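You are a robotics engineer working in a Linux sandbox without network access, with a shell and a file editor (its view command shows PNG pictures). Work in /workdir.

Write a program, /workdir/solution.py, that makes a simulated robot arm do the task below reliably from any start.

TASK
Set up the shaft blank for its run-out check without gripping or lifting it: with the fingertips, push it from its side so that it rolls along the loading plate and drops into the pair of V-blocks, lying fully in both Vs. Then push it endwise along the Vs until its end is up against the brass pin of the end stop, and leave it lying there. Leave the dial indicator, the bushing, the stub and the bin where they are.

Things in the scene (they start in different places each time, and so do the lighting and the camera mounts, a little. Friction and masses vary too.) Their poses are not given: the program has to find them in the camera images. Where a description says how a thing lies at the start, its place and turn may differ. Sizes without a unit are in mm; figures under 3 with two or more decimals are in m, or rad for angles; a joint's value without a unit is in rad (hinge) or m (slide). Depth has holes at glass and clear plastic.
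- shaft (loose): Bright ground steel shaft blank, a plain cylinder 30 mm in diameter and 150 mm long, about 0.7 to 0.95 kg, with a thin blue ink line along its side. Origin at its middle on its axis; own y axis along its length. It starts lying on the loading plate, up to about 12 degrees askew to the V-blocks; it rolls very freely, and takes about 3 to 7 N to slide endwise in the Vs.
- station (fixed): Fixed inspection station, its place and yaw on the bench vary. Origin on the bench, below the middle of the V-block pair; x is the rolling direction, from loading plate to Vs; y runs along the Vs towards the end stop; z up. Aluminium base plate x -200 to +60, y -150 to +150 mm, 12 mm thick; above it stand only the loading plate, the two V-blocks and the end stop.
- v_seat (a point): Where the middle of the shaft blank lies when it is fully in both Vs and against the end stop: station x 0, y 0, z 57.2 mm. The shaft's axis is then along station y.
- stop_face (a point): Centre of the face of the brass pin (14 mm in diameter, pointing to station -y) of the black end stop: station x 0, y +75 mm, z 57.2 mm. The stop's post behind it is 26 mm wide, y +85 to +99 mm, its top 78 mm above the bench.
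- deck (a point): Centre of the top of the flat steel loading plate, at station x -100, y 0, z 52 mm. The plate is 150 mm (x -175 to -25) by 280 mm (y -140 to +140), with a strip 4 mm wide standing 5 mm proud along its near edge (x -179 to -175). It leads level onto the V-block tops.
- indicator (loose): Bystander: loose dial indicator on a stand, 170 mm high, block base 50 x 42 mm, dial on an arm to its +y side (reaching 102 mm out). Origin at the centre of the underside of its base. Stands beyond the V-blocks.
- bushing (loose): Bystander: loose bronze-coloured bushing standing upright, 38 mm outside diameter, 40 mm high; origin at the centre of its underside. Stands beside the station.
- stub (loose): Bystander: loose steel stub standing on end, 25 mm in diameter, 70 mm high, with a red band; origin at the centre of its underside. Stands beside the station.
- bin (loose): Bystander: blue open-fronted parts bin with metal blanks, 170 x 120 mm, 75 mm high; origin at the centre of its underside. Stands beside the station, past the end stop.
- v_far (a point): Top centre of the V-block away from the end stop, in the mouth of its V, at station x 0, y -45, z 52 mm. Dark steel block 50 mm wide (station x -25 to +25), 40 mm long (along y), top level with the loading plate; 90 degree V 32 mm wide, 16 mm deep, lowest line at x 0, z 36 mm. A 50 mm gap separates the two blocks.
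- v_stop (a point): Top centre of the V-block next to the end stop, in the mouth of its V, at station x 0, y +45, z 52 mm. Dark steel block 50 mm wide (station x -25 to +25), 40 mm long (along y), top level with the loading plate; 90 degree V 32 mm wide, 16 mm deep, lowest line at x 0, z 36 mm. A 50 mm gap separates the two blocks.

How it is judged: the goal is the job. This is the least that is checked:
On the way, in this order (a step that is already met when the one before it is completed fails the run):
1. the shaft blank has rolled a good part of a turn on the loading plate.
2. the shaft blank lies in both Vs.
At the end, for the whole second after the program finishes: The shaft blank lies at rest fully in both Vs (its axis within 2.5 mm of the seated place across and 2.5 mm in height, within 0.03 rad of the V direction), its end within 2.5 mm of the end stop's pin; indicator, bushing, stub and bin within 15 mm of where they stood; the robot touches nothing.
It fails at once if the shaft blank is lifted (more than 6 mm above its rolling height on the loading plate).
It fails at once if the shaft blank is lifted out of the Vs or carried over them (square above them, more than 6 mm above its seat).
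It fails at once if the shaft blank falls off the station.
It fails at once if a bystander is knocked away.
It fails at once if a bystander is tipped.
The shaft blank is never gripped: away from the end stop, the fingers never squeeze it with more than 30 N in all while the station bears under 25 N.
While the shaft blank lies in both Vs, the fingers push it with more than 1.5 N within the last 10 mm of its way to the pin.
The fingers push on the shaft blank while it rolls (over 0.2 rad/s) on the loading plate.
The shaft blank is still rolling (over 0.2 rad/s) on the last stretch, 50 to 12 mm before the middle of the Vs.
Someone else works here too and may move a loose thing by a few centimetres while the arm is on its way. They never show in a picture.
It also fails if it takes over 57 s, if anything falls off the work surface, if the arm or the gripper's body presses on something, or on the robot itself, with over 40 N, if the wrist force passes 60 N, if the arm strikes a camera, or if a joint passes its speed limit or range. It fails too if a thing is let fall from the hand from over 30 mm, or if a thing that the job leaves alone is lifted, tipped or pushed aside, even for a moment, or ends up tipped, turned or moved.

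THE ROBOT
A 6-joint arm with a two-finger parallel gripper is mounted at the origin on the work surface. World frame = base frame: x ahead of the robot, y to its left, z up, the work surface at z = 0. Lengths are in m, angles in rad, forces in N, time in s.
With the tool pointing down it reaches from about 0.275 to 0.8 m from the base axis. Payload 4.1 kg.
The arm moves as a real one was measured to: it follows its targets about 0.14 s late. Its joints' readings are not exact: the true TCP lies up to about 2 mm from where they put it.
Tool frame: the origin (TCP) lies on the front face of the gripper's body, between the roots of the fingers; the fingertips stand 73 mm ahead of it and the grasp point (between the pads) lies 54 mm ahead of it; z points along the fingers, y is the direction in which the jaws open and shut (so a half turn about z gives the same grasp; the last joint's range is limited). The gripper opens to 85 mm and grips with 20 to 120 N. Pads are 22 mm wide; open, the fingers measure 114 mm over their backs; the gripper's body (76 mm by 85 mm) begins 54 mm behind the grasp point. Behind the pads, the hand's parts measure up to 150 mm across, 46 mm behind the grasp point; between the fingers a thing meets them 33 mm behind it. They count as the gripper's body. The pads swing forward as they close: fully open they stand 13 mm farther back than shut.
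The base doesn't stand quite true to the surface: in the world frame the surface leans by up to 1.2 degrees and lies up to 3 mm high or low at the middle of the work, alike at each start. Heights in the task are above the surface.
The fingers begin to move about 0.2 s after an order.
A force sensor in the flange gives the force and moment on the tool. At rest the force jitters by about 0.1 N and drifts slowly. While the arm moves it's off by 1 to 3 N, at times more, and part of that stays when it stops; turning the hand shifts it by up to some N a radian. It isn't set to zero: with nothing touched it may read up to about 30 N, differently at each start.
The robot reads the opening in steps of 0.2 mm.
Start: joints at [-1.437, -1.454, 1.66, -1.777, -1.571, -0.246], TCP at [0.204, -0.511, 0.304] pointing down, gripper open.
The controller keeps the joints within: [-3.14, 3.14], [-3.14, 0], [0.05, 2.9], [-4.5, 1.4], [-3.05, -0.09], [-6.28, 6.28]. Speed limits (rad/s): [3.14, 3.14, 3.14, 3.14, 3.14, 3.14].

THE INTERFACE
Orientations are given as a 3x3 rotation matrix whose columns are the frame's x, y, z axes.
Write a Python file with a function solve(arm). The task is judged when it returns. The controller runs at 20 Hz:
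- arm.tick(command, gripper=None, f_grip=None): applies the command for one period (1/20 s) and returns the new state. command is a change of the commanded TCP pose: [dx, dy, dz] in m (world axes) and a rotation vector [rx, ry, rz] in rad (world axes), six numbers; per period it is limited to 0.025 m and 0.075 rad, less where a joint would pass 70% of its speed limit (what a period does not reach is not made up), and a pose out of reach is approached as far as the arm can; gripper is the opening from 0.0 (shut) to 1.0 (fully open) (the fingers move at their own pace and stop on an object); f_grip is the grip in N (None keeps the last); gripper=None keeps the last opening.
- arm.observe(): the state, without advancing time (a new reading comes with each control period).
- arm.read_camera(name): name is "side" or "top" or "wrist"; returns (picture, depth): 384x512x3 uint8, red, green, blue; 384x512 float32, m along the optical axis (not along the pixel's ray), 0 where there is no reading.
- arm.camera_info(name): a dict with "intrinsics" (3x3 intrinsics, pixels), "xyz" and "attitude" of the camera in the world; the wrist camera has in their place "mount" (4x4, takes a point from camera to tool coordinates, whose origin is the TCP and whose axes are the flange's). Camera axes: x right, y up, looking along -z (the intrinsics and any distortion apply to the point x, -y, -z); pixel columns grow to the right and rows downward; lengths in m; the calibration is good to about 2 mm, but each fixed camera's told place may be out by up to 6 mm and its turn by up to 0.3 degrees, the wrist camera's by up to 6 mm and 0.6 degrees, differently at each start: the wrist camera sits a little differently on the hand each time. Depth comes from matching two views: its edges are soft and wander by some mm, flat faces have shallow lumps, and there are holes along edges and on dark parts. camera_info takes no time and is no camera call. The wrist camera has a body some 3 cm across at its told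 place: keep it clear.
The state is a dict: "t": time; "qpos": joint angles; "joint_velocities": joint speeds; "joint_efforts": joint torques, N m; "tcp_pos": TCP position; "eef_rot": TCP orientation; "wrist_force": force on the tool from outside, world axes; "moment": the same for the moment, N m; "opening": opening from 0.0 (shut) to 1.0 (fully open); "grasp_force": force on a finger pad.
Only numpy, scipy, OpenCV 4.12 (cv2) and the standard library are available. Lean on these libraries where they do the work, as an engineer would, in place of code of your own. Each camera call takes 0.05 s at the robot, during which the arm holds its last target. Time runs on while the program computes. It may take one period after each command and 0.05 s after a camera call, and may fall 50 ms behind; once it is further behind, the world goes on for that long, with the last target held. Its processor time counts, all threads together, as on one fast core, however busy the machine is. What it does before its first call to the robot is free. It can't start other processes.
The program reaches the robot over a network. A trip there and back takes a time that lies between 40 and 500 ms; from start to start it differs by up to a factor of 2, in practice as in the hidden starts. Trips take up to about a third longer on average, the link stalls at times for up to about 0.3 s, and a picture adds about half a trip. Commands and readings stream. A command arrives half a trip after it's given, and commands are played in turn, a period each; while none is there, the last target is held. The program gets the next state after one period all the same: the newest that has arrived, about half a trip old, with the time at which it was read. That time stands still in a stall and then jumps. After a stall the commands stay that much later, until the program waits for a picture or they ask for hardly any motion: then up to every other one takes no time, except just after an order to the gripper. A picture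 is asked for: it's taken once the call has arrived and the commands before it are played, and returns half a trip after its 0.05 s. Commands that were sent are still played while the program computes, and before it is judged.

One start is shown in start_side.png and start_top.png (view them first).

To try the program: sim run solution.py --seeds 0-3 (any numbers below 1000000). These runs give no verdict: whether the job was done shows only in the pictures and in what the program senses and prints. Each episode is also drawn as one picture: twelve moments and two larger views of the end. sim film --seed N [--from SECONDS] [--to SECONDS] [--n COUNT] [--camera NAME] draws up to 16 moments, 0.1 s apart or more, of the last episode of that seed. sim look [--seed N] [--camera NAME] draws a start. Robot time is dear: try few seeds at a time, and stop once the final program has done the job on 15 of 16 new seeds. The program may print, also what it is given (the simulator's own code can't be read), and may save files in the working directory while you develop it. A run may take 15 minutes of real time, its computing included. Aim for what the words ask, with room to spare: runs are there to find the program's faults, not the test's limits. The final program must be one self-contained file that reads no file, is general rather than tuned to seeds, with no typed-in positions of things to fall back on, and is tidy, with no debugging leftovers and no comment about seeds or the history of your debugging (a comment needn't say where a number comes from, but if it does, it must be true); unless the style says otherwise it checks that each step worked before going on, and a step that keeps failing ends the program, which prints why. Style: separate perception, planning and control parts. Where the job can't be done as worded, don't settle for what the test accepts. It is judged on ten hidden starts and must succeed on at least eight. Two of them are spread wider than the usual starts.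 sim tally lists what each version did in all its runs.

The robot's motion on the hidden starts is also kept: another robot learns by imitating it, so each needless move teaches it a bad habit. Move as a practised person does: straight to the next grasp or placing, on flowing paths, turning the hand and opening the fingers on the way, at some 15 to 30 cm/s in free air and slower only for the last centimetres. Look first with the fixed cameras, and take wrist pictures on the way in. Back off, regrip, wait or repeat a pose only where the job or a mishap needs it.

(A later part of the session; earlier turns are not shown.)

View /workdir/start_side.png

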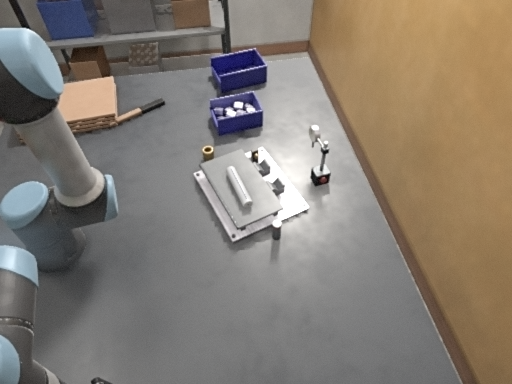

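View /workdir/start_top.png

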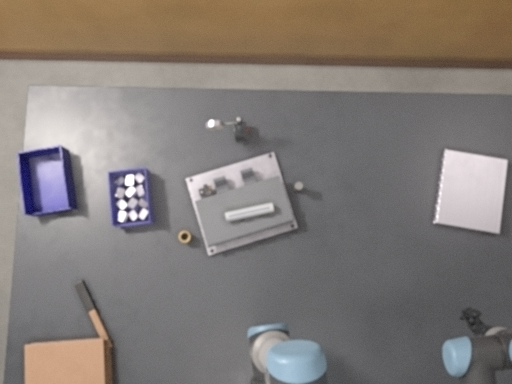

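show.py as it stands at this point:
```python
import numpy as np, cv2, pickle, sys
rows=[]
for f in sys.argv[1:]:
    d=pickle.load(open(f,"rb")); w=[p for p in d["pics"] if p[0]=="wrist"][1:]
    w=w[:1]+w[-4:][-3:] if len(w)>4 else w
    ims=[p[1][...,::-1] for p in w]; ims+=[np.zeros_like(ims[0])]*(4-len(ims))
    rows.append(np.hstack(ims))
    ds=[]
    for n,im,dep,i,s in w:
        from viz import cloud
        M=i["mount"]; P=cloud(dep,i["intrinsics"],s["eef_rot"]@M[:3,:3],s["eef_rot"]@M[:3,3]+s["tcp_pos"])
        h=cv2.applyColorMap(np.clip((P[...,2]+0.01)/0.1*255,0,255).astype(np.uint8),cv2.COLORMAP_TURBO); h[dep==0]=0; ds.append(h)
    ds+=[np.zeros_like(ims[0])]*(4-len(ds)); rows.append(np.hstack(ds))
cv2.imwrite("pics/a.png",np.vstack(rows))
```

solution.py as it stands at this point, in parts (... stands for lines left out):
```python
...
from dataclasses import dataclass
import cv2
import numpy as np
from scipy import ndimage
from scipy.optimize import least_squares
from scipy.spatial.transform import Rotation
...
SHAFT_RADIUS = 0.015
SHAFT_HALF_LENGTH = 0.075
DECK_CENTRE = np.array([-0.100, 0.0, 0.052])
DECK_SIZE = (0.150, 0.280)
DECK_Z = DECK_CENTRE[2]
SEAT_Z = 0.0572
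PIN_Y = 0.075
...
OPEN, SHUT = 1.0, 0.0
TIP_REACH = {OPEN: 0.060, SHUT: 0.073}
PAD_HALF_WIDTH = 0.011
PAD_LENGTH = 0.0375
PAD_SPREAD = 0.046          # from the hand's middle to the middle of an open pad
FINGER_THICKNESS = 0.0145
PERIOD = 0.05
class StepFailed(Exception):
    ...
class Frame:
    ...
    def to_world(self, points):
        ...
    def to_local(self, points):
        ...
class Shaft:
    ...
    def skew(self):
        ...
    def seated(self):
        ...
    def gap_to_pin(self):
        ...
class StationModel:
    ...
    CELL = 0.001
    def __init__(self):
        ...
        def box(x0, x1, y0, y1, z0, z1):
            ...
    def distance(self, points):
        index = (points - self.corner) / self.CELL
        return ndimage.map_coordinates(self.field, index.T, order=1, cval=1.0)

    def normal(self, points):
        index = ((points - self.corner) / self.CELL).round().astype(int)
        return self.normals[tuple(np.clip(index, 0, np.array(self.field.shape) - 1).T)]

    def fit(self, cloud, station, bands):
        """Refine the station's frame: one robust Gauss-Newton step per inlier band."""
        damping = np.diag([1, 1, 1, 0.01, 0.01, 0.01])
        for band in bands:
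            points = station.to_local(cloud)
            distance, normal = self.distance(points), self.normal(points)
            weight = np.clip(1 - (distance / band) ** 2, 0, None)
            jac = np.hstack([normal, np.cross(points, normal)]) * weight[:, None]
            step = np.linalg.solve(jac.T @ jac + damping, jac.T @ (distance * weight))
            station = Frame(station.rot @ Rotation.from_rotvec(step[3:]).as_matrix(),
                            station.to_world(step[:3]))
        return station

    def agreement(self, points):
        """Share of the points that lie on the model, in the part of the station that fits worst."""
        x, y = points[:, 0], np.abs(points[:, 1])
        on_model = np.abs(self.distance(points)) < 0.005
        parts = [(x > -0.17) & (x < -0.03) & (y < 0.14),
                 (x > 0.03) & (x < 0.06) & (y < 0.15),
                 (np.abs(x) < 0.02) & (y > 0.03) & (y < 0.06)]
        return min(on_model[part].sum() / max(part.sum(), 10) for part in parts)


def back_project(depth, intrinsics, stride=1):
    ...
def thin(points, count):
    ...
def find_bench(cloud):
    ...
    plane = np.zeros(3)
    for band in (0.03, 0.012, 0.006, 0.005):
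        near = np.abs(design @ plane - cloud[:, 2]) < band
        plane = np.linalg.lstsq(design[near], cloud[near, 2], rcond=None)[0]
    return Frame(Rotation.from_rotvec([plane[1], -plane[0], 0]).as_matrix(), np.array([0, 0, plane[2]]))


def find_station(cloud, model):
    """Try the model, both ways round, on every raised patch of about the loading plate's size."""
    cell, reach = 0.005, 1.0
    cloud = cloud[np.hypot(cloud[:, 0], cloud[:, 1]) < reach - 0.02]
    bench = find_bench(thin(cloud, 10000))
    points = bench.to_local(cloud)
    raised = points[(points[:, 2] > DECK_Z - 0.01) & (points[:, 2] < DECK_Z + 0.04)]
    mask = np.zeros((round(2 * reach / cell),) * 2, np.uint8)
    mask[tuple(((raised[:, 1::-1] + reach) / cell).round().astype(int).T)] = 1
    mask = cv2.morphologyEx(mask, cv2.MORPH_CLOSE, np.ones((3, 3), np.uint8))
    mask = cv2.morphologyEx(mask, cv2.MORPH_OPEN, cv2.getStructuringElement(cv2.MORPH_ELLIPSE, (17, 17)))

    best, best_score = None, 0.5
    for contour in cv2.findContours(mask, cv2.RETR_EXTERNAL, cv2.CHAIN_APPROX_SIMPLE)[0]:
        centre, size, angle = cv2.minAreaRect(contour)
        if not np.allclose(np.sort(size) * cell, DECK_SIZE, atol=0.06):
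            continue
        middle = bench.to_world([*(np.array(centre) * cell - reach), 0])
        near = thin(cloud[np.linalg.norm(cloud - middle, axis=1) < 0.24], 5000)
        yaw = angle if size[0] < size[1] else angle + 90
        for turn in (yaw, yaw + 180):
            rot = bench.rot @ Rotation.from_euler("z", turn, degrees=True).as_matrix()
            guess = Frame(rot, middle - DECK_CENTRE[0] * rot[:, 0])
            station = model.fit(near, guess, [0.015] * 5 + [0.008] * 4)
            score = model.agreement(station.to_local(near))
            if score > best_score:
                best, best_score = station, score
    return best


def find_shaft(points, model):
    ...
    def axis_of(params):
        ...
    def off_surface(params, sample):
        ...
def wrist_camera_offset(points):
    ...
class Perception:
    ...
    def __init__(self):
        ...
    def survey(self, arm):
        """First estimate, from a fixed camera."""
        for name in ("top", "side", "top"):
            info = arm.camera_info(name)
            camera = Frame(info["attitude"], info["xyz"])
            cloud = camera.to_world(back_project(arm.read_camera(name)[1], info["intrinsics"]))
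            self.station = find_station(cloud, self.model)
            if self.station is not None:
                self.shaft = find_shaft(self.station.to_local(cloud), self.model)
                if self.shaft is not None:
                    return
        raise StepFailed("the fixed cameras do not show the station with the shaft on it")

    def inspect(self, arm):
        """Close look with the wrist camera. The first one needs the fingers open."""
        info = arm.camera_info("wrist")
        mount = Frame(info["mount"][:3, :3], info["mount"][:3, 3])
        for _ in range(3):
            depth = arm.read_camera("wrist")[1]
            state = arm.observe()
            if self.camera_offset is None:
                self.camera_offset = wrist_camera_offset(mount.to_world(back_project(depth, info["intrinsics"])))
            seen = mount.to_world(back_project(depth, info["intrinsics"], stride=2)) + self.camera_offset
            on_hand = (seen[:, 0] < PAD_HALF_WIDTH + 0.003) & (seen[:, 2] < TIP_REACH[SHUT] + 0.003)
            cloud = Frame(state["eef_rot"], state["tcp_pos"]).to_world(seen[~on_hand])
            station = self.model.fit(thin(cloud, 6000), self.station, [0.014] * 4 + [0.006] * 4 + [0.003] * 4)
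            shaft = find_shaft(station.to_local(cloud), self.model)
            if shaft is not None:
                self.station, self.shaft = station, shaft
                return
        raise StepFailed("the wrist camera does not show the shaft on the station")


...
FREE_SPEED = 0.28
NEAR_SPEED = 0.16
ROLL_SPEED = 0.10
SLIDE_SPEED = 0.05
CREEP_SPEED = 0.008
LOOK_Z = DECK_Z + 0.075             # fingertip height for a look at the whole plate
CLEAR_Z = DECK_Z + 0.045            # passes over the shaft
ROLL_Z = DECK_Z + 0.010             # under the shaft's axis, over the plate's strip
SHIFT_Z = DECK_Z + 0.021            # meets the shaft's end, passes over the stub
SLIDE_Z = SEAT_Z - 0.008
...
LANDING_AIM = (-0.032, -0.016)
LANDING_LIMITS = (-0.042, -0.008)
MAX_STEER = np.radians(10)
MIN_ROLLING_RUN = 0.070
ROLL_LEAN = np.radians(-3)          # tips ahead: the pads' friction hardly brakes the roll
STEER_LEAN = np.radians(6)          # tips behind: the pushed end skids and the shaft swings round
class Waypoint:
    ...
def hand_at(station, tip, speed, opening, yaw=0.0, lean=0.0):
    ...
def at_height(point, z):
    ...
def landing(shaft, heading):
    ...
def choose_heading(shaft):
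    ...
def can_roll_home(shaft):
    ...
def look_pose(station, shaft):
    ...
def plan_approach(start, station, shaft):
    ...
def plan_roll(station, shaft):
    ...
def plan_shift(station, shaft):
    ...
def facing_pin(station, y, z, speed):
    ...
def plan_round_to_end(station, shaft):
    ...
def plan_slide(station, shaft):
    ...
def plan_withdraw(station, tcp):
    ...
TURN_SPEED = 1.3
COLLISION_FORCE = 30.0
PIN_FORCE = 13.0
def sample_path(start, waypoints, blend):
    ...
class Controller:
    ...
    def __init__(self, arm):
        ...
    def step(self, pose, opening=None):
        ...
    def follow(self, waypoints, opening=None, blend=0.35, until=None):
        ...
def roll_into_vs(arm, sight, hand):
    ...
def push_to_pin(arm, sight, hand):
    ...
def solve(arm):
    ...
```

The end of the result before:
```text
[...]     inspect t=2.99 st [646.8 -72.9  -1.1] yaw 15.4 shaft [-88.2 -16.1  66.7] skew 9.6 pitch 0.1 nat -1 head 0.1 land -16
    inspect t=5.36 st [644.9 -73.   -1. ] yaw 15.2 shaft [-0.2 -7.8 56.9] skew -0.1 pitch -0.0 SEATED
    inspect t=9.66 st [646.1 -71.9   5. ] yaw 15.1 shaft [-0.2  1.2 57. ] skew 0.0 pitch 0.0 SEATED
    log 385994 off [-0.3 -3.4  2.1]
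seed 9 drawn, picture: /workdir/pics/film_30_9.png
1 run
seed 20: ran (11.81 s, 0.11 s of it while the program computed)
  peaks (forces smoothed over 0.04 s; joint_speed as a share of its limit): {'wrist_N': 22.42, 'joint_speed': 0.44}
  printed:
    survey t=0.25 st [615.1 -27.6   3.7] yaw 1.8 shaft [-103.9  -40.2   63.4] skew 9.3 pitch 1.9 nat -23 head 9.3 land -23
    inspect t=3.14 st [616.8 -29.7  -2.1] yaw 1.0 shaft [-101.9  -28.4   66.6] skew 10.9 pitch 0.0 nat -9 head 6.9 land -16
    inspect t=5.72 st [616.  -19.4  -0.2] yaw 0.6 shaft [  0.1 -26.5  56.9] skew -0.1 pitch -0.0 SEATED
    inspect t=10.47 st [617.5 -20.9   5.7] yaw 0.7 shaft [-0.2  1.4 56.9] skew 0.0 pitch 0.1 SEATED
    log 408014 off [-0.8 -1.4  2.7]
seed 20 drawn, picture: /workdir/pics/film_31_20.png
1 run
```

```bash
cd /workdir; cat > ticks.py <<'E'
import pickle,sys,numpy as np
np.set_printoptions(precision=1,suppress=True,linewidth=170)
d=pickle.load(open("data/run_%s.pkl"%sys.argv[1],"rb")); a=float(sys.argv[2]); b=float(sys.argv[3]); step=int(sys.argv[4]) if len(sys.argv)>4 else 1
_,R,o,c,ax=d["marks"][2]; T=d["ticks"]; f0=T[d["marks"][1][0]-1]["wrist_force"]
cmd=np.cumsum([t["cmd"][:3] for t in T],0)+d["pics"][0][4]["tcp_pos"]
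for i,t in enumerate(T):
    if a<t["t"]<b and i%step==0:
        L=.073-.013*t["opening"]**2; tip=t["tcp_pos"]+t["eef_rot"]@[.011,0,L]
        print("%.2f"%t["t"],(tip-o)@R*1e3,"lead",(cmd[i]-t["tcp_pos"])@R*1e3,"F",(t["wrist_force"]-f0)@R,"op %.2f g %.1f"%(t["opening"],t["grasp_force"]))
for p in d["pics"]: print(p[0],p[4]["t"],abs(p[4]["joint_velocities"]).max().round(3))
E
python3 ticks.py 385480 2.8 12; python3 show.py data/run_408014.pkl data/run_385480.pkl
```

View /workdir/pics/a.png

```text
2.84 [-151.3  -98.4  149.8] lead [ -5.5  48.2 -17.3] F [-0.  -0.6 -1.2] op 1.00 g 0.0
2.88 [-152.4  -88.4  146.3] lead [ -5.   43.9 -15.8] F [-0.2  0.1 -1.4] op 1.00 g 0.0
2.94 [-153.8  -75.5  141.7] lead [ -4.1  35.2 -12.6] F [ 1.   0.2 -1.4] op 1.00 g 0.0
3.00 [-155.   -64.3  137.8] lead [-3.1 26.7 -9.6] F [ 0.4 -0.8 -0.4] op 1.00 g 0.0
3.04 [-155.8  -57.4  135.3] lead [-2.5 21.4 -7.7] F [ 0.   0.7 -1.6] op 1.00 g 0.0
3.09 [-156.6  -50.6  132.9] lead [-1.8 15.4 -5.5] F [-0.9  0.7 -0.9] op 1.00 g 0.0
3.15 [-157.3  -44.4  130.7] lead [-1.1  9.7 -3.4] F [-0.6 -0.5 -0.7] op 1.00 g 0.0
3.18 [-157.6  -41.8  129.8] lead [-0.8  7.1 -2.5] F [0. 0. 0.] op 1.00 g 0.0
3.44 [-158.4  -34.9  127.3] lead [-0.   0.3 -0.1] F [-0.8 -0.2 -0.8] op 1.00 g 0.0
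3.49 [-158.4  -34.7  127.3] lead [-0.  -0.1 -0.9] F [-0.7 -0.3 -1.1] op 1.00 g 0.0
3.53 [-158.4  -34.6  127.3] lead [-0.1 -0.8 -3.4] F [-0.6 -0.1 -0.9] op 1.00 g 0.0
3.57 [-158.4  -34.6  127.2] lead [-0.3 -2.2 -8.5] F [-0.5 -0.1 -0.9] op 1.00 g 0.0
3.64 [-158.4  -34.7  126.8] lead [ -0.6  -3.9 -15.1] F [-0.7  0.1 -0.7] op 1.00 g 0.0
3.68 [-158.5  -35.   125.8] lead [ -0.9  -5.7 -21.8] F [-0.4  0.7 -0.1] op 1.00 g 0.0
3.68 [-158.5  -35.   125.8] lead [ -1.1  -7.8 -29.5] F [-0.4  0.7 -0.1] op 1.00 g 0.0
3.79 [-159.7  -36.9  118.2] lead [ -1.2  -7.8 -29.7] F [ 0.5 -0.3 -0.2] op 1.00 g 0.0
3.84 [-160.5  -38.3  112.6] lead [ -1.   -8.  -31.5] F [ 0.  -0.6 -2.3] op 1.00 g 0.0
3.88 [-161.2  -39.4  108.6] lead [ -0.3  -8.1 -33.8] F [ 0.4  0.4 -0.9] op 1.00 g 0.0
3.93 [-162.   -40.8  103.3] lead [  0.8  -7.1 -33.9] F [-0.7 -1.1  0.8] op 1.00 g 0.0
3.98 [-162.9  -42.4   97. ] lead [  2.8  -5.6 -31.9] F [1.2 0.9 0.4] op 1.00 g 0.0
4.03 [-163.8  -44.1   90.2] lead [  5.9  -4.  -27.9] F [ 1.6 -0.3  0.5] op 1.00 g 0.0
4.08 [-164.3  -45.5   83.5] lead [  9.8  -2.6 -22.4] F [ 1.2  0.4 -0.3] op 1.00 g 0.0
4.13 [-164.4  -46.6   77.3] lead [ 14.2  -1.5 -16.5] F [-1.1  0.8 -1.4] op 1.00 g 0.0
4.18 [-163.7  -47.3   71.9] lead [ 18.2  -0.9 -11.2] F [ 0.3  0.1 -0.6] op 1.00 g 0.0
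4.23 [-162.1  -47.7   67.6] lead [21.4 -0.5 -6.9] F [ 0.   0.1 -0.4] op 1.00 g 0.0
4.28 [-160.1  -47.8   65. ] lead [24.3 -0.4 -4.3] F [-0.9  0.6 -0.9] op 1.00 g 0.0
4.33 [-156.1  -48.    62.8] lead [25.2 -0.3 -2. ] F [0.  0.6 0.1] op 1.00 g 0.0
4.38 [-151.9  -48.1   61.8] lead [26.  -0.2 -1.1] F [ 0.7 -0.   0.1] op 1.00 g 0.0
4.44 [-146.5  -48.1   61.2] lead [25.6 -0.2 -0.5] F [ 0.4  1.3 -0. ] op 1.00 g 0.0
4.49 [-141.9  -48.2   60.9] lead [25.9 -0.2 -0.3] F [-5.5 -0.1  3.7] op 1.00 g 2.4
4.54 [-137.   -48.3   60.8] lead [26.1 -0.2 -0.3] F [-5.4 -1.   3.5] op 1.00 g 2.5
4.58 [-132.8  -48.3   60.8] lead [26.9 -0.2 -0.4] F [-4.2 -0.2  4.1] op 1.00 g 2.5
4.62 [-129.5  -48.4   60.8] lead [28.6 -0.2 -0.5] F [-4.4  0.5  3.6] op 1.00 g 2.5
4.69 [-121.6  -48.4   60.8] lead [26.  -0.2 -0.6] F [-2.   0.7  0.9] op 1.00 g 1.1
4.73 [-117.   -48.4   60.8] lead [26.7 -0.2 -0.6] F [-1.2  1.6  0.6] op 1.00 g 0.4
4.78 [-111.4  -48.4   60.7] lead [26.7 -0.2 -0.7] F [-3.  -0.9  0.7] op 1.00 g 0.8
4.83 [-105.8  -48.5   60.6] lead [26.8 -0.2 -0.6] F [-3.   0.3  0.4] op 1.00 g 1.1
4.88 [-100.   -48.5   60.6] lead [26.8 -0.2 -0.6] F [-3.4  1.4 -0.3] op 1.00 g 0.7
4.93 [-94.2 -48.6  60.6] lead [26.7 -0.2 -0.6] F [-2.7  0.7 -0.1] op 1.00 g 0.6
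4.98 [-88.4 -48.6  60.6] lead [26.4 -0.2 -0.6] F [-2.9  0.3  0.1] op 1.00 g 0.7
5.03 [-82.6 -48.6  60.6] lead [25.5 -0.2 -0.6] F [-1.8  1.4 -0.1] op 1.00 g 0.6
5.08 [-77.7 -48.7  60.6] lead [24.6 -0.2 -0.5] F [-2.5  2.2 -0.4] op 1.00 g 0.6
5.13 [-71.  -48.7  60.6] lead [21.5 -0.2 -0.4] F [-0.7  0.4  0.4] op 1.00 g 0.5
5.17 [-66.2 -48.8  60.6] lead [20.  -0.2 -0.3] F [-0.5  0.1  0.5] op 1.00 g 0.3
5.23 [-60.1 -48.8  60.7] lead [17.1 -0.1 -0.1] F [-0.5  0.2 -0.7] op 1.00 g 0.0
5.28 [-55.6 -48.8  60.7] lead [15.6 -0.1 -0. ] F [-0.4  0.1 -0.9] op 1.00 g 0.0
5.33 [-51.8 -48.9  60.7] lead [14.6 -0.1  0. ] F [-0.5  0.6 -1.8] op 1.00 g 0.0
5.39 [-48.  -48.9  60.8] lead [13.6 -0.1  0. ] F [-0.6  0.9 -2.2] op 1.00 g 0.0
5.43 [-45.6 -48.9  60.8] lead [13.7 -0.1  0. ] F [-1.  -0.1 -1.6] op 1.00 g 0.0
5.48 [-42.8 -48.9  60.8] lead [13.6 -0.1  0. ] F [-0.8 -0.  -1.6] op 1.00 g 0.0
5.53 [-40.2 -49.   60.8] lead [13.5 -0.1  0. ] F [-0.7  0.1 -1.8] op 1.00 g 0.0
5.58 [-37.7 -49.   60.8] lead [13.3 -0.1  0. ] F [-1.3  0.5 -1. ] op 1.00 g 0.5
5.63 [-35.2 -49.   60.8] lead [12.6 -0.1  0. ] F [-2.1 -0.3 -0.9] op 1.00 g 0.3
5.68 [-32.6 -49.   60.9] lead [11.1 -0.1  0. ] F [-0.9 -0.3 -1. ] op 1.00 g 0.0
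5.73 [-30.1 -49.   60.9] lead [ 8.9 -0.1  0. ] F [-0.7  0.8 -0.7] op 1.00 g 0.0
5.78 [-27.7 -49.1  60.9] lead [ 6.6 -0.1  0. ] F [-0.7  0.2 -0.2] op 1.00 g 0.0
5.83 [-25.5 -49.1  60.9] lead [ 4.4 -0.   0. ] F [-1.  -0.2 -0.3] op 1.00 g 0.0
5.88 [-23.8 -49.1  60.9] lead [ 2.6 -0.  -0.1] F [-0.9 -0.  -0.5] op 1.00 g 0.0
5.93 [-22.6 -49.1  60.9] lead [ 1.5  0.  -0. ] F [-1.2  0.1 -0.7] op 1.00 g 0.0
5.98 [-21.9 -49.1  60.9] lead [0.7 0.  0. ] F [-1.   0.2 -0.7] op 1.00 g 0.0
6.22 [-21.2 -49.1  60.9] lead [ 0.  -0.   0.1] F [-1.   0.3 -1. ] op 1.00 g 0.0
6.28 [-21.2 -49.1  60.9] lead [-0.  -0.1  0.6] F [-1.   0.3 -1.1] op 1.00 g 0.0
6.33 [-21.1 -49.1  60.9] lead [-0.1 -0.5  2.4] F [-1.1  0.5 -1. ] op 1.00 g 0.0
6.37 [-21.1 -49.1  60.9] lead [-0.2 -1.3  6.3] F [-1.   0.5 -1.1] op 1.00 g 0.0
6.43 [-21.2 -49.2  61.1] lead [-0.4 -2.4 12. ] F [-1.   0.5 -1.5] op 1.00 g 0.0
6.48 [-21.4 -49.3  61.6] lead [-0.6 -3.7 18.5] F [-0.4  0.1 -2. ] op 0.98 g 0.0
6.53 [-21.5 -49.6  61.5] lead [-0.7 -5.1 24.6] F [-0.2  0.1 -2.7] op 0.92 g 0.0
6.58 [-21.9 -50.2  63. ] lead [-0.6 -6.3 28. ] F [-0.2 -0.2 -2.1] op 0.84 g 0.0
6.62 [-22.4 -51.   66.1] lead [-0.  -7.8 28.1] F [ 0.1  1.6 -1.9] op 0.76 g 0.0
6.67 [-22.9 -52.1  70.5] lead [ 1.1 -9.8 24.8] F [ 0.2  0.5 -0.7] op 0.68 g 0.0
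6.72 [-23.4 -53.5  75.5] lead [  2.6 -12.   19.3] F [-1.1 -1.1  0.6] op 0.59 g 0.0
6.78 [-23.7 -55.1  80.4] lead [  4.1 -14.2  13.2] F [-2.1 -0.9 -1.4] op 0.50 g 0.0
6.82 [-23.8 -56.6  83.7] lead [  5.6 -16.6   9. ] F [-0.9  0.1 -0.8] op 0.42 g 0.0
6.88 [-23.3 -59.2  87. ] lead [  6.5 -17.5   4.6] F [-0.4  1.7 -1.3] op 0.32 g 0.0
6.92 [-22.6 -61.9  88.5] lead [  7.2 -18.4   2.4] F [-1.1 -0.1 -1.6] op 0.22 g 0.0
6.97 [-21.5 -65.   89.3] lead [  7.6 -18.9   1.2] F [-0.5 -0.  -1.7] op 0.13 g 0.0
7.03 [-20.2 -68.2  89.7] lead [  7.8 -19.1   0.6] F [ 1.  -0.2 -1.2] op 0.04 g 0.0
7.08 [-18.9 -71.6  90. ] lead [  8.  -19.2   0.3] F [-1.3 -1.5 -0.8] op 0.00 g 0.0
7.12 [-17.5 -75.   90.1] lead [  8.  -19.3   0.1] F [-1.4 -2.2 -0.1] op 0.00 g 0.0
7.18 [-15.9 -79.   90.2] lead [  7.8 -18.6   0.1] F [-2.2 -0.9 -0.3] op 0.00 g 0.0
7.22 [-14.8 -81.9  90.2] lead [  8.1 -19.3   0. ] F [-0.3 -2.  -0.2] op 0.00 g 0.0
7.28 [-13.5 -85.5  90.2] lead [  8.1 -19.3   0. ] F [ 0.5 -2.8  0.8] op 0.00 g 0.0
7.33 [-12.2 -89.   90.2] lead [  8.1 -19.3   0. ] F [-0.  -1.7  0.4] op 0.00 g 0.0
7.38 [-10.9 -92.6  90.2] lead [  8.1 -19.3   0. ] F [ 1.3 -2.  -0.9] op 0.00 g 0.0
7.42 [ -9.7 -96.2  90.2] lead [  8.1 -19.3   0. ] F [ 0.5 -3.3  0.1] op 0.00 g 0.0
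7.47 [ -8.5 -99.9  90.2] lead [  8.1 -19.3   0. ] F [ 1.9 -2.3 -0.9] op 0.00 g 0.0
7.52 [  -7.6 -103.    90.2] lead [  8.4 -20.   -0. ] F [ 0.4 -1.9 -0.3] op 0.00 g 0.0
7.57 [  -6.4 -106.7   90.2] lead [  8.2 -19.7  -0.5] F [ 0.7 -3.  -0.7] op 0.00 g 0.0
7.62 [  -5.2 -111.1   90.2] lead [  7.5 -17.9  -1.9] F [ 1.2 -3.7 -1.6] op 0.00 g 0.0
7.67 [  -4.1 -114.9   90.2] lead [  6.7 -15.8  -4.6] F [ 0.5 -2.7 -1.4] op 0.00 g 0.0
7.72 [  -3.  -118.7   90.1] lead [  5.4 -12.7  -8.5] F [ 2.3 -2.7 -1.8] op 0.00 g 0.0
7.77 [  -2.2 -121.7   89.7] lead [  4.4 -10.  -12.9] F [ 2.4 -2.3 -0.5] op 0.00 g 0.0
7.83 [  -1.2 -125.3   88.4] lead [  2.9  -6.5 -16.6] F [ 2.  -3.8 -1. ] op 0.00 g 0.0
7.88 [  -0.6 -127.7   86.3] lead [  2.   -4.3 -19.5] F [ 2.5 -4.5 -0.1] op 0.00 g 0.0
7.92 [  -0.2 -129.3   83.1] lead [  1.5  -2.8 -21.3] F [ 3.2 -3.5 -1. ] op 0.00 g 0.0
7.98 [  -0.  -130.5   78.4] lead [  1.1  -1.9 -21.3] F [ 2.4 -3.1 -0.7] op 0.00 g 0.0
8.03 [   0.  -131.    74.7] lead [  0.9  -1.5 -21.4] F [ 2.7 -2.  -0.2] op 0.00 g 0.0
8.07 [   0.1 -131.5   70. ] lead [  0.8  -1.2 -19.2] F [ 3.1 -3.1 -0.4] op 0.00 g 0.0
8.12 [   0.1 -131.8   66. ] lead [  0.6  -1.  -16.4] F [ 3.4 -4.2 -1.1] op 0.00 g 0.0
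8.18 [   0.  -132.1   60.6] lead [  0.4  -0.6 -11.4] F [ 2.8 -3.6 -0.9] op 0.00 g 0.0
8.22 [  -0.  -132.3   56.6] lead [ 0.3 -0.4 -7.4] F [ 3.1 -2.8 -1.9] op 0.00 g 0.0
8.27 [  -0.1 -132.4   54. ] lead [ 0.2 -0.2 -4.8] F [ 2.8 -2.5 -1.6] op 0.00 g 0.0
8.32 [  -0.1 -132.6   51.6] lead [ 0.1  0.6 -2.4] F [ 2.8 -2.7 -0.8] op 0.00 g 0.0
8.36 [  -0.1 -132.6   50.7] lead [ 0.1  2.5 -1.5] F [ 3.  -2.9 -0.8] op 0.00 g 0.0
8.43 [  -0.1 -132.6   49.8] lead [ 0.1  4.9 -0.6] F [ 3.1 -3.3 -1.4] op 0.00 g 0.0
8.47 [  -0.1 -132.4   49.5] lead [ 0.1  7.2 -0.3] F [ 2.9 -3.2 -0.4] op 0.00 g 0.0
8.53 [  -0.  -131.8   49.3] lead [ 0.   9.1 -0.1] F [ 2.7 -3.6 -0.9] op 0.00 g 0.0
8.57 [  -0.  -130.5   49.3] lead [ 0.  10.3 -0. ] F [ 3.4 -2.8 -0.6] op 0.00 g 0.0
8.62 [   0.  -129.1   49.2] lead [-0.  11.4 -0. ] F [ 2.4 -2.6 -0.7] op 0.00 g 0.0
8.68 [   0.  -126.6   49.2] lead [-0.  11.4 -0. ] F [ 3.1 -3.3 -0.9] op 0.00 g 0.0
8.72 [   0.  -124.3   49.2] lead [-0.  11.5  0. ] F [ 3.8 -3.3 -1. ] op 0.00 g 0.0
8.78 [   0.  -121.8   49.2] lead [-0.  11.6  0. ] F [ 3.7 -3.2 -0.6] op 0.00 g 0.0
8.82 [   0.  -119.4   49.2] lead [-0.  11.7  0. ] F [ 2.6 -3.1 -0.5] op 0.00 g 0.0
8.86 [   0.  -117.7   49.2] lead [-0.  12.5  0. ] F [ 2.6 -3.5 -0.8] op 0.00 g 0.0
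8.93 [   0.  -114.9   49.2] lead [-0.  12.1 -0. ] F [ 2.  -9.8 -0. ] op 0.00 g 3.2
8.97 [   0.  -112.6   49.2] lead [-0.  12.2 -0. ] F [  1.4 -10.8  -0.2] op 0.00 g 3.4
9.03 [  -0.  -109.7   49.2] lead [ 0.  11.9 -0. ] F [  0.6 -10.9  -0.1] op 0.00 g 3.6
9.07 [  -0.  -107.6   49.2] lead [ 0.  12.3  0. ] F [  0.4 -11.1   0.6] op -0.00 g 3.7
9.12 [  -0.1 -105.6   49.2] lead [ 0.  12.8  0. ] F [ -0.4 -10.6   1.3] op -0.00 g 3.8
9.18 [  -0.1 -102.7   49.2] lead [ 0.1 12.4  0. ] F [ -0.6 -11.2   1.6] op -0.00 g 4.0
9.22 [  -0.1 -100.2   49.2] lead [ 0.1 12.4  0. ] F [ -0.9 -11.5   0.6] op -0.00 g 4.1
9.28 [ -0.2 -97.8  49.2] lead [ 0.1 12.4  0. ] F [ -1.4 -12.5   1.8] op 0.00 g 4.3
9.28 [ -0.2 -97.3  49.2] lead [ 0.1 14.5  0. ] F [ -2.  -12.4   1.8] op 0.00 g 4.3
9.28 [ -0.2 -97.3  49.2] lead [ 0.1 16.9  0. ] F [ -2.  -12.4   1.8] op 0.00 g 4.3
9.43 [ -0.2 -90.   49.1] lead [ 0.1 11.4  0. ] F [ -2.6 -11.5   1.3] op 0.00 g 4.3
9.47 [ -0.2 -88.4  49.2] lead [ 0.1 10.7  0. ] F [ -2.3 -11.9   1.7] op 0.00 g 4.2
9.53 [ -0.2 -87.2  49.2] lead [0.2 9.9 0. ] F [ -2.  -12.6   1.6] op 0.00 g 4.4
9.57 [ -0.2 -86.1  49.1] lead [0.2 9.2 0. ] F [ -2.2 -13.4   1.8] op 0.00 g 4.5
9.62 [ -0.2 -84.4  49.1] lead [0.2 8.  0. ] F [ -1.9 -12.4   2.1] op 0.00 g 4.5
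9.68 [ -0.2 -82.3  49.1] lead [0.2 6.2 0.1] F [ -1.8 -12.2   2.5] op 0.00 g 4.3
9.72 [ -0.2 -80.9  49.1] lead [0.2 5.2 0.1] F [ -1.2 -11.5   1.8] op 0.00 g 4.3
9.77 [ -0.2 -79.8  49.1] lead [0.2 4.5 0.1] F [ -1.8 -12.7   2.4] op 0.00 g 4.4
9.83 [ -0.2 -78.7  49.1] lead [0.2 3.8 0. ] F [ -2.4 -12.5   2.5] op 0.00 g 4.5
9.88 [ -0.2 -78.1  49.1] lead [0.2 3.7 0.1] F [ -2.3 -12.2   2. ] op 0.00 g 4.5
9.93 [ -0.2 -77.6  49.1] lead [0.2 3.5 0.1] F [ -2.3 -12.2   2.2] op 0.00 g 4.5
9.97 [ -0.2 -77.2  49.1] lead [0.2 3.5 0.1] F [ -2.4 -12.5   2.2] op 0.00 g 4.6
10.03 [ -0.2 -76.7  49.1] lead [0.2 3.4 0. ] F [ -2.3 -12.8   2.3] op 0.00 g 4.6
10.07 [ -0.2 -76.3  49.1] lead [0.2 3.5 0. ] F [ -2.3 -13.1   2.3] op 0.00 g 4.6
10.12 [ -0.2 -75.9  49.1] lead [0.2 3.4 0. ] F [ -2.2 -12.7   2.2] op 0.00 g 4.6
10.18 [ -0.2 -75.5  49.1] lead [0.2 3.4 0.1] F [ -2.1 -12.5   2.3] op 0.00 g 4.5
10.22 [ -0.2 -75.1  49.1] lead [0.2 3.4 0. ] F [ -2.2 -12.8   1.9] op 0.00 g 4.6
10.27 [ -0.2 -74.8  49.1] lead [0.2 3.5 0. ] F [ -2.5 -12.9   1.8] op 0.00 g 4.7
10.33 [ -0.2 -74.3  49.1] lead [0.2 3.4 0. ] F [ -2.5 -16.    2.4] op 0.00 g 6.2
10.38 [ -0.2 -74.3  49.1] lead [0.2 3.3 0. ] F [ -2.9 -18.8   2.6] op 0.00 g 7.5
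10.42 [ -0.2 -74.2  49.1] lead [0.2 2.4 0.2] F [ -3.1 -21.1   2.8] op 0.00 g 8.9
10.47 [ -0.2 -74.1  49.1] lead [ 0.1 -0.2  0.7] F [ -3.9 -24.9   3.3] op -0.00 g 10.7
10.53 [ -0.2 -74.   49.2] lead [ 0.1 -3.8  2.6] F [ -4.5 -28.2   3.8] op -0.00 g 12.3
10.57 [ -0.2 -74.   49.2] lead [ 0.1 -6.6  6.9] F [ -4.7 -30.7   3.5] op -0.00 g 13.6
10.63 [ -0.2 -74.1  49.2] lead [ 0.1 -7.7 13.7] F [ -3.4 -28.1   1.6] op -0.00 g 12.4
10.68 [ -0.2 -74.3  49.3] lead [ 0.2 -8.  21.5] F [ -0.5 -19.5  -2.9] op 0.00 g 8.1
10.72 [ -0.2 -74.7  49.7] lead [ 0.1 -8.  29.1] F [ 3.  -5.4 -3.6] op 0.00 g 1.2
10.78 [ -0.2 -76.5  52.2] lead [ 0.1 -6.5 34.6] F [ 3.4 -2.7 -1.8] op 0.00 g 0.0
10.82 [ -0.2 -78.2  55.1] lead [ 0.1 -5.4 39.7] F [ 2.9 -2.6 -2.1] op 0.00 g 0.0
10.88 [ -0.2 -79.9  60.3] lead [ 0.1 -4.3 42.2] F [ 2.6 -3.9 -1.8] op 0.00 g 0.0
10.93 [ -0.1 -81.   66.7] lead [ 0.  -3.5 41.6] F [ 1.7 -3.2 -1.2] op 0.00 g 0.0
10.98 [  0.1 -82.   75.2] lead [-0.1 -2.7 36.1] F [ 2.1 -2.8 -0.1] op 0.00 g 0.0
11.03 [  0.1 -82.6  81.6] lead [-0.1 -2.2 30.4] F [ 2.2 -2.4  0.7] op 0.00 g 0.0
top 0.1167 0.001
wrist 3.3917 0.023
wrist 6.175 0.002
wrist 11.275 0.099
```

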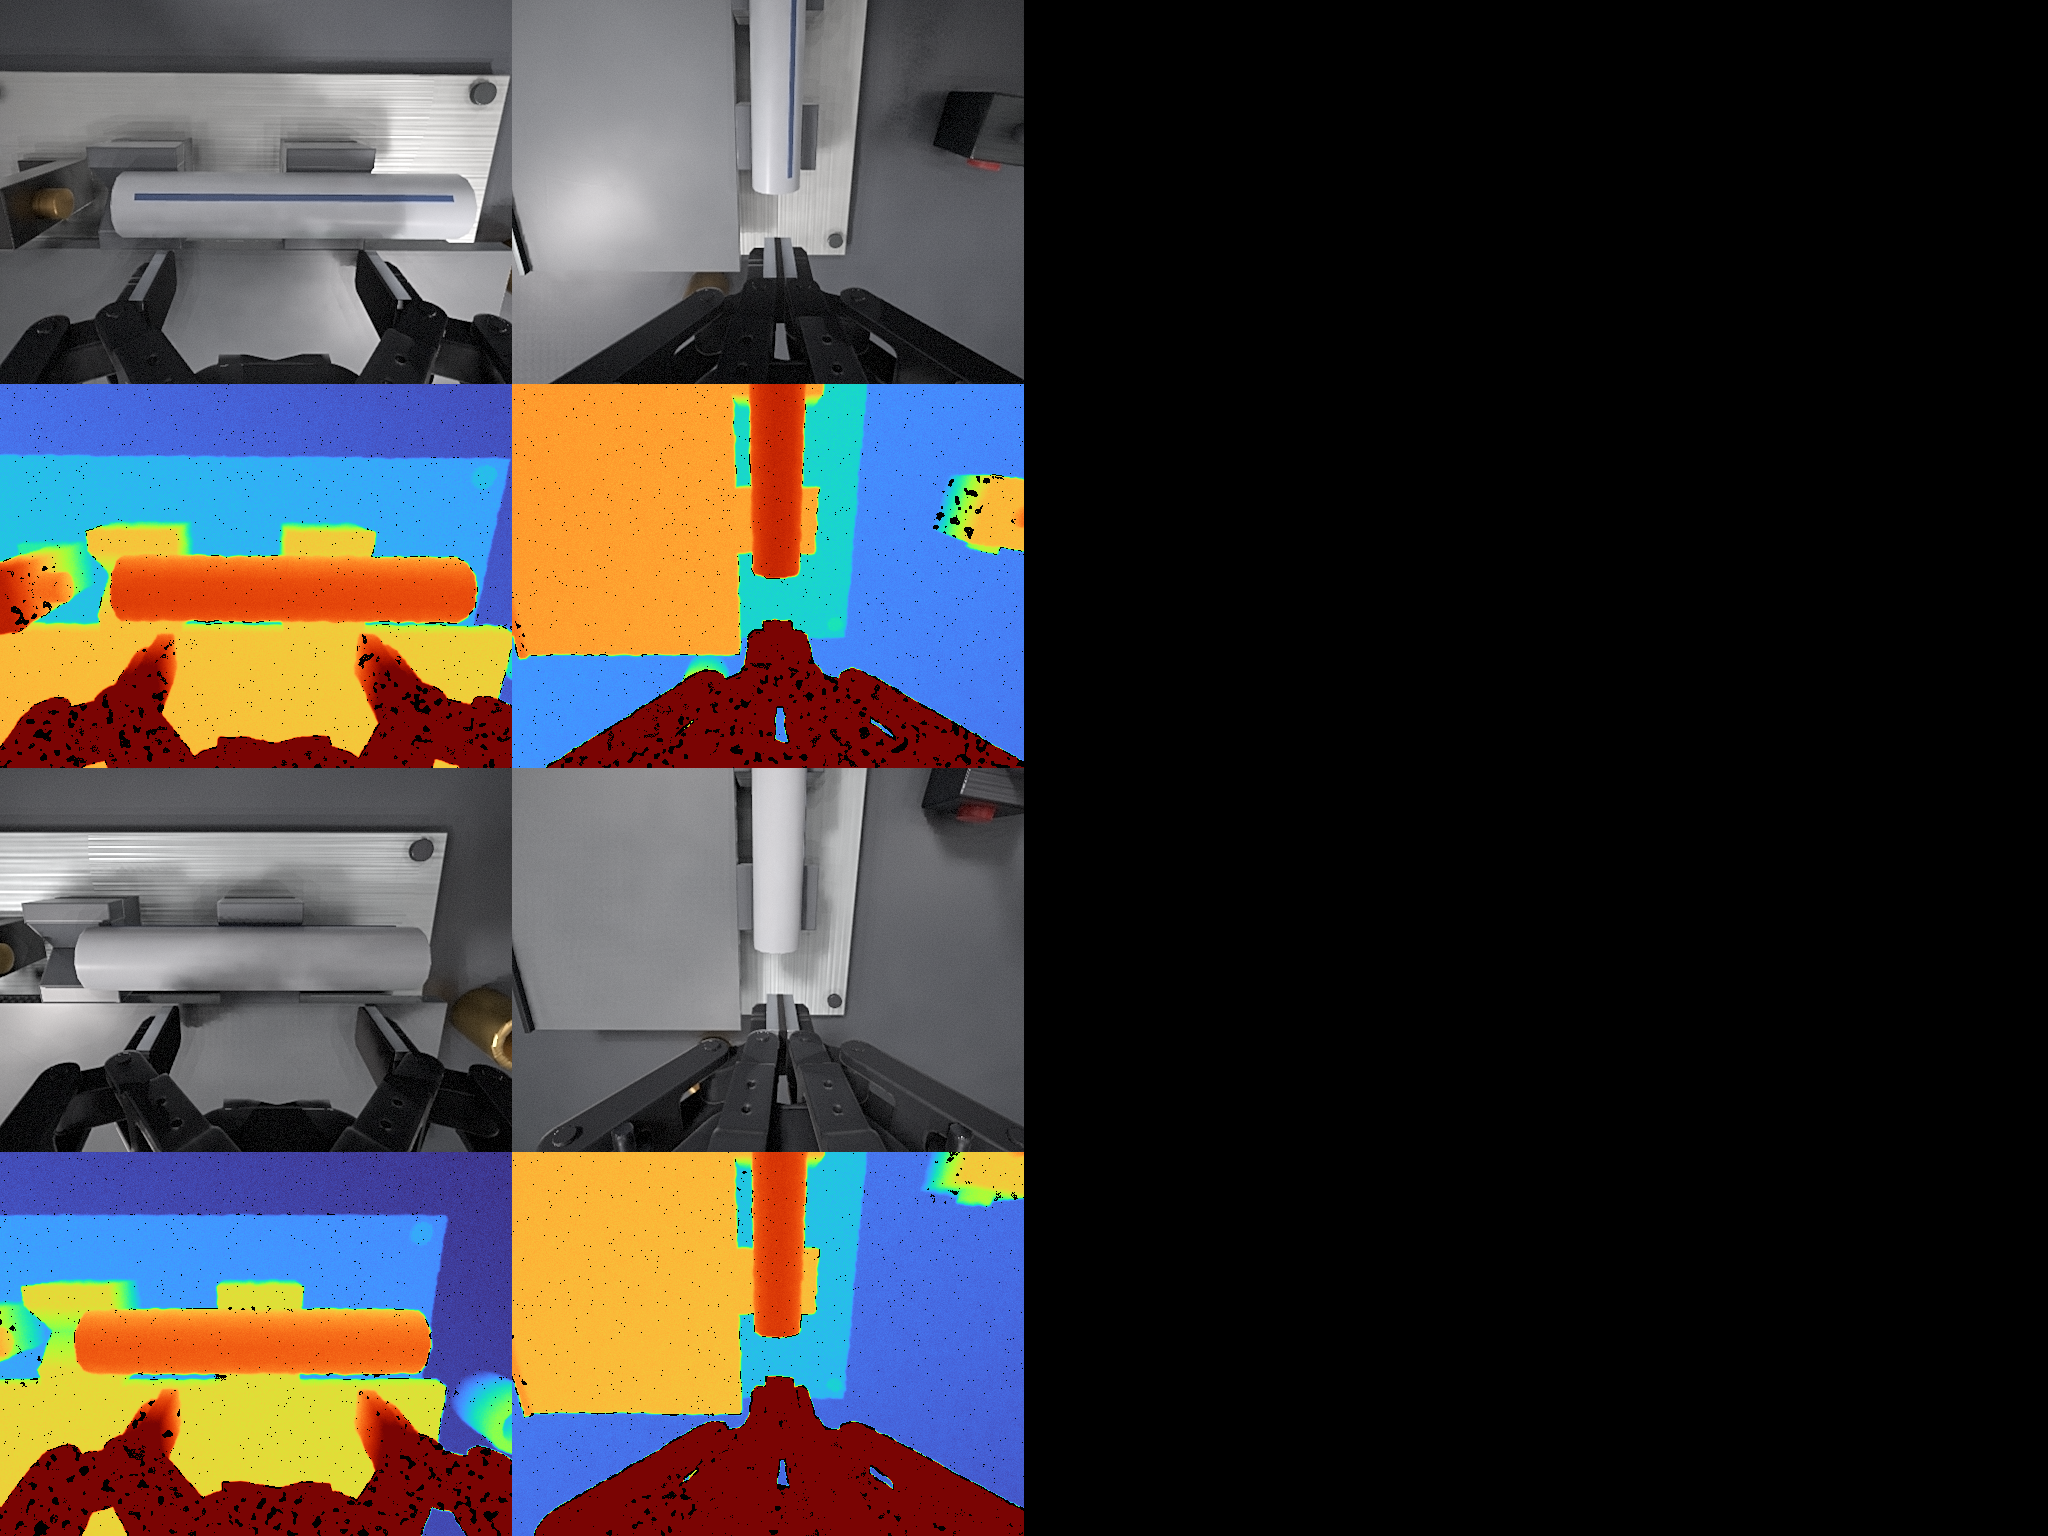

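```bash
cd /workdir; python3 - <<'E'
s=open("solution.py").read()
a=s.index("    def fit(self, cloud"); b=s.index("    def agreement")
s=s[:a]+'''    @staticmethod
    def blocked_rays(points, eye):
        """Rays seen to pass the loading plate that the model's plate would stop.

        Returns where they cross the plate, the (negative) distance to its nearest edge,
        and that edge's normal.
        """
        rays = points[points[:, 2] < DECK_Z - 0.012] - eye
        crossings = eye + rays * (DECK_Z - eye[2]) / rays[:, 2:]
        offsets = (crossings - DECK_CENTRE)[:, :2]
        outside = np.abs(offsets) - np.divide(DECK_SIZE, 2)
        distance, side = outside.max(axis=1), outside.argmax(axis=1)
        normal = np.eye(3)[side] * np.sign(np.take_along_axis(offsets, side[:, None], axis=1))
        blocked = distance < 0
        return crossings[blocked], distance[blocked], normal[blocked]

    def fit(self, cloud, eye, station, bands):
        """Refine the station's frame from a cloud seen from `eye`: one robust step per inlier band."""
        damping = np.diag([1, 1, 1, 0.01, 0.01, 0.01])
        for band in bands:
            points = station.to_local(cloud)
            surface = points, self.distance(points), self.normal(points)
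            outline = self.blocked_rays(points, station.to_local(eye))
            points, distance, normal = map(np.concatenate, zip(surface, outline))
            weight = np.clip(1 - (distance / band) ** 2, 0, None)
            jac = np.hstack([normal, np.cross(points, normal)]) * weight[:, None]
            step = np.linalg.solve(jac.T @ jac + damping, jac.T @ (distance * weight))
            station = Frame(station.rot @ Rotation.from_rotvec(step[3:]).as_matrix(),
                            station.to_world(step[:3]))
        return station

'''+s[b:]
s=s.replace("def find_station(cloud, model)","def find_station(cloud, eye, model)").replace("model.fit(near, guess,","model.fit(near, eye, guess,").replace("find_station(cloud, self.model)","find_station(cloud, camera.pos, self.model)")
s=s.replace('''            cloud = Frame(state["eef_rot"], state["tcp_pos"]).to_world(seen[~on_hand])
            station = self.model.fit(thin(cloud, 6000), self.station, [0.014] * 4 + [0.006] * 4 + [0.003] * 4)
''','''            tool = Frame(state["eef_rot"], state["tcp_pos"])
            cloud, eye = tool.to_world(seen[~on_hand]), tool.to_world(mount.pos + self.camera_offset)
            station = self.model.fit(thin(cloud, 6000), eye, self.station, [0.015] * 5 + [0.006] * 5 + [0.003] * 4)
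''')
open("solution.py","w").write(s)
E
cat > t4.py <<'E'
import pickle,glob,time,sys
from solution import *
np.set_printoptions(precision=1,suppress=True,linewidth=170)
class A:
    def __init__(s,p): s.p=p
    def camera_info(s,n): return s.p[3]
    def read_camera(s,n): return s.p[1],s.p[2]
    def observe(s): return s.p[4]
P=Perception(); rng=np.random.default_rng(0)
for f in sorted(glob.glob("data/run_*.pkl")):
    d=pickle.load(open(f,"rb")); P.camera_offset=None; print(f)
    P.survey(A(d["pics"][0])); print("  top",P.station.pos*1e3,P.shaft.centre*1e3)
    for p in d["pics"][1:]:
        if p[0]!="wrist": continue
        t=time.process_time(); P.inspect(A(p)); t=time.process_time()-t; st=P.station; sh=P.shaft; out=[]
        for k in range(10):
            P.station=Frame(st.rot@Rotation.from_rotvec(rng.uniform(-1,1,3)*[.01,.01,.03]).as_matrix(),st.pos+rng.uniform(-1,1,3)*[.016,.016,.01])
            try: P.inspect(A(p)); out.append(np.r_[st.to_local(P.station.pos)*1e3,np.degrees(Rotation.from_matrix(st.rot.T@P.station.rot).as_rotvec()[2])])
            except StepFailed: out.append([99]*4)
        P.station=st
        print("  ",st.pos*1e3,np.degrees(Rotation.from_matrix(st.rot).as_euler("ZYX")),sh.centre*1e3,"spread",abs(np.array(out)).max(0),"%.3fs"%t)
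E
OMP_NUM_THREADS=1 OPENBLAS_NUM_THREADS=1 python3 t4.py
```

```text
data/run_385480.pkl
  top [541.5  55.5   1.6] [-115.5  -29.2   64.1]
   [544.   56.7  -0.1] [-13.3   0.7   0.6] [-117.4  -32.1   66.8] spread [ 1.6  2.7 14.4  0.3] 0.066s
   [545.1  57.    1.1] [-13.2   0.7   0.7] [ -0.3 -41.7  56.9] spread [0. 0. 0. 0.] 0.053s
   [547.1  56.4   7.5] [-14.    0.5   0.6] [-1.1  1.  56.9] spread [5.2 2.7 3.9 1. ] 0.047s
data/run_385994.pkl
  top [651.6 -73.8  -4.5] [-88.6 -19.2  63.4]
   [646.7 -72.9  -1.1] [15.3 -0.1  0.7] [-88.1 -16.1  66.7] spread [ 2.8  0.9 10.   0.3] 0.058s
   [644.9 -73.   -1. ] [15.2 -0.1  0.8] [-0.2 -7.8 56.9] spread [0. 0. 0. 0.] 0.068s
   [646.5 -71.7   5. ] [14.8  0.   1.1] [-0.7  1.1 57. ] spread [5.3 2.7 4.2 1.8] 0.053s
data/run_408014.pkl
  top [614.5 -26.9   3.7] [-103.2  -41.1   63.4]
   [616.5 -18.3  -1.9] [0.9 0.8 0.9] [-101.8  -40.    66.6] spread [ 2.2  2.7 10.   1.5] 0.060s
   [616.  -19.4  -0.2] [0.6 0.8 1. ] [  0.1 -26.5  56.9] spread [0. 0. 0. 0.] 0.055s
   [617.7 -20.7   5.7] [0.3 0.5 0.3] [-0.4  1.1 56.9] spread [3.6 2.2 4.  1.9] 0.035s
```

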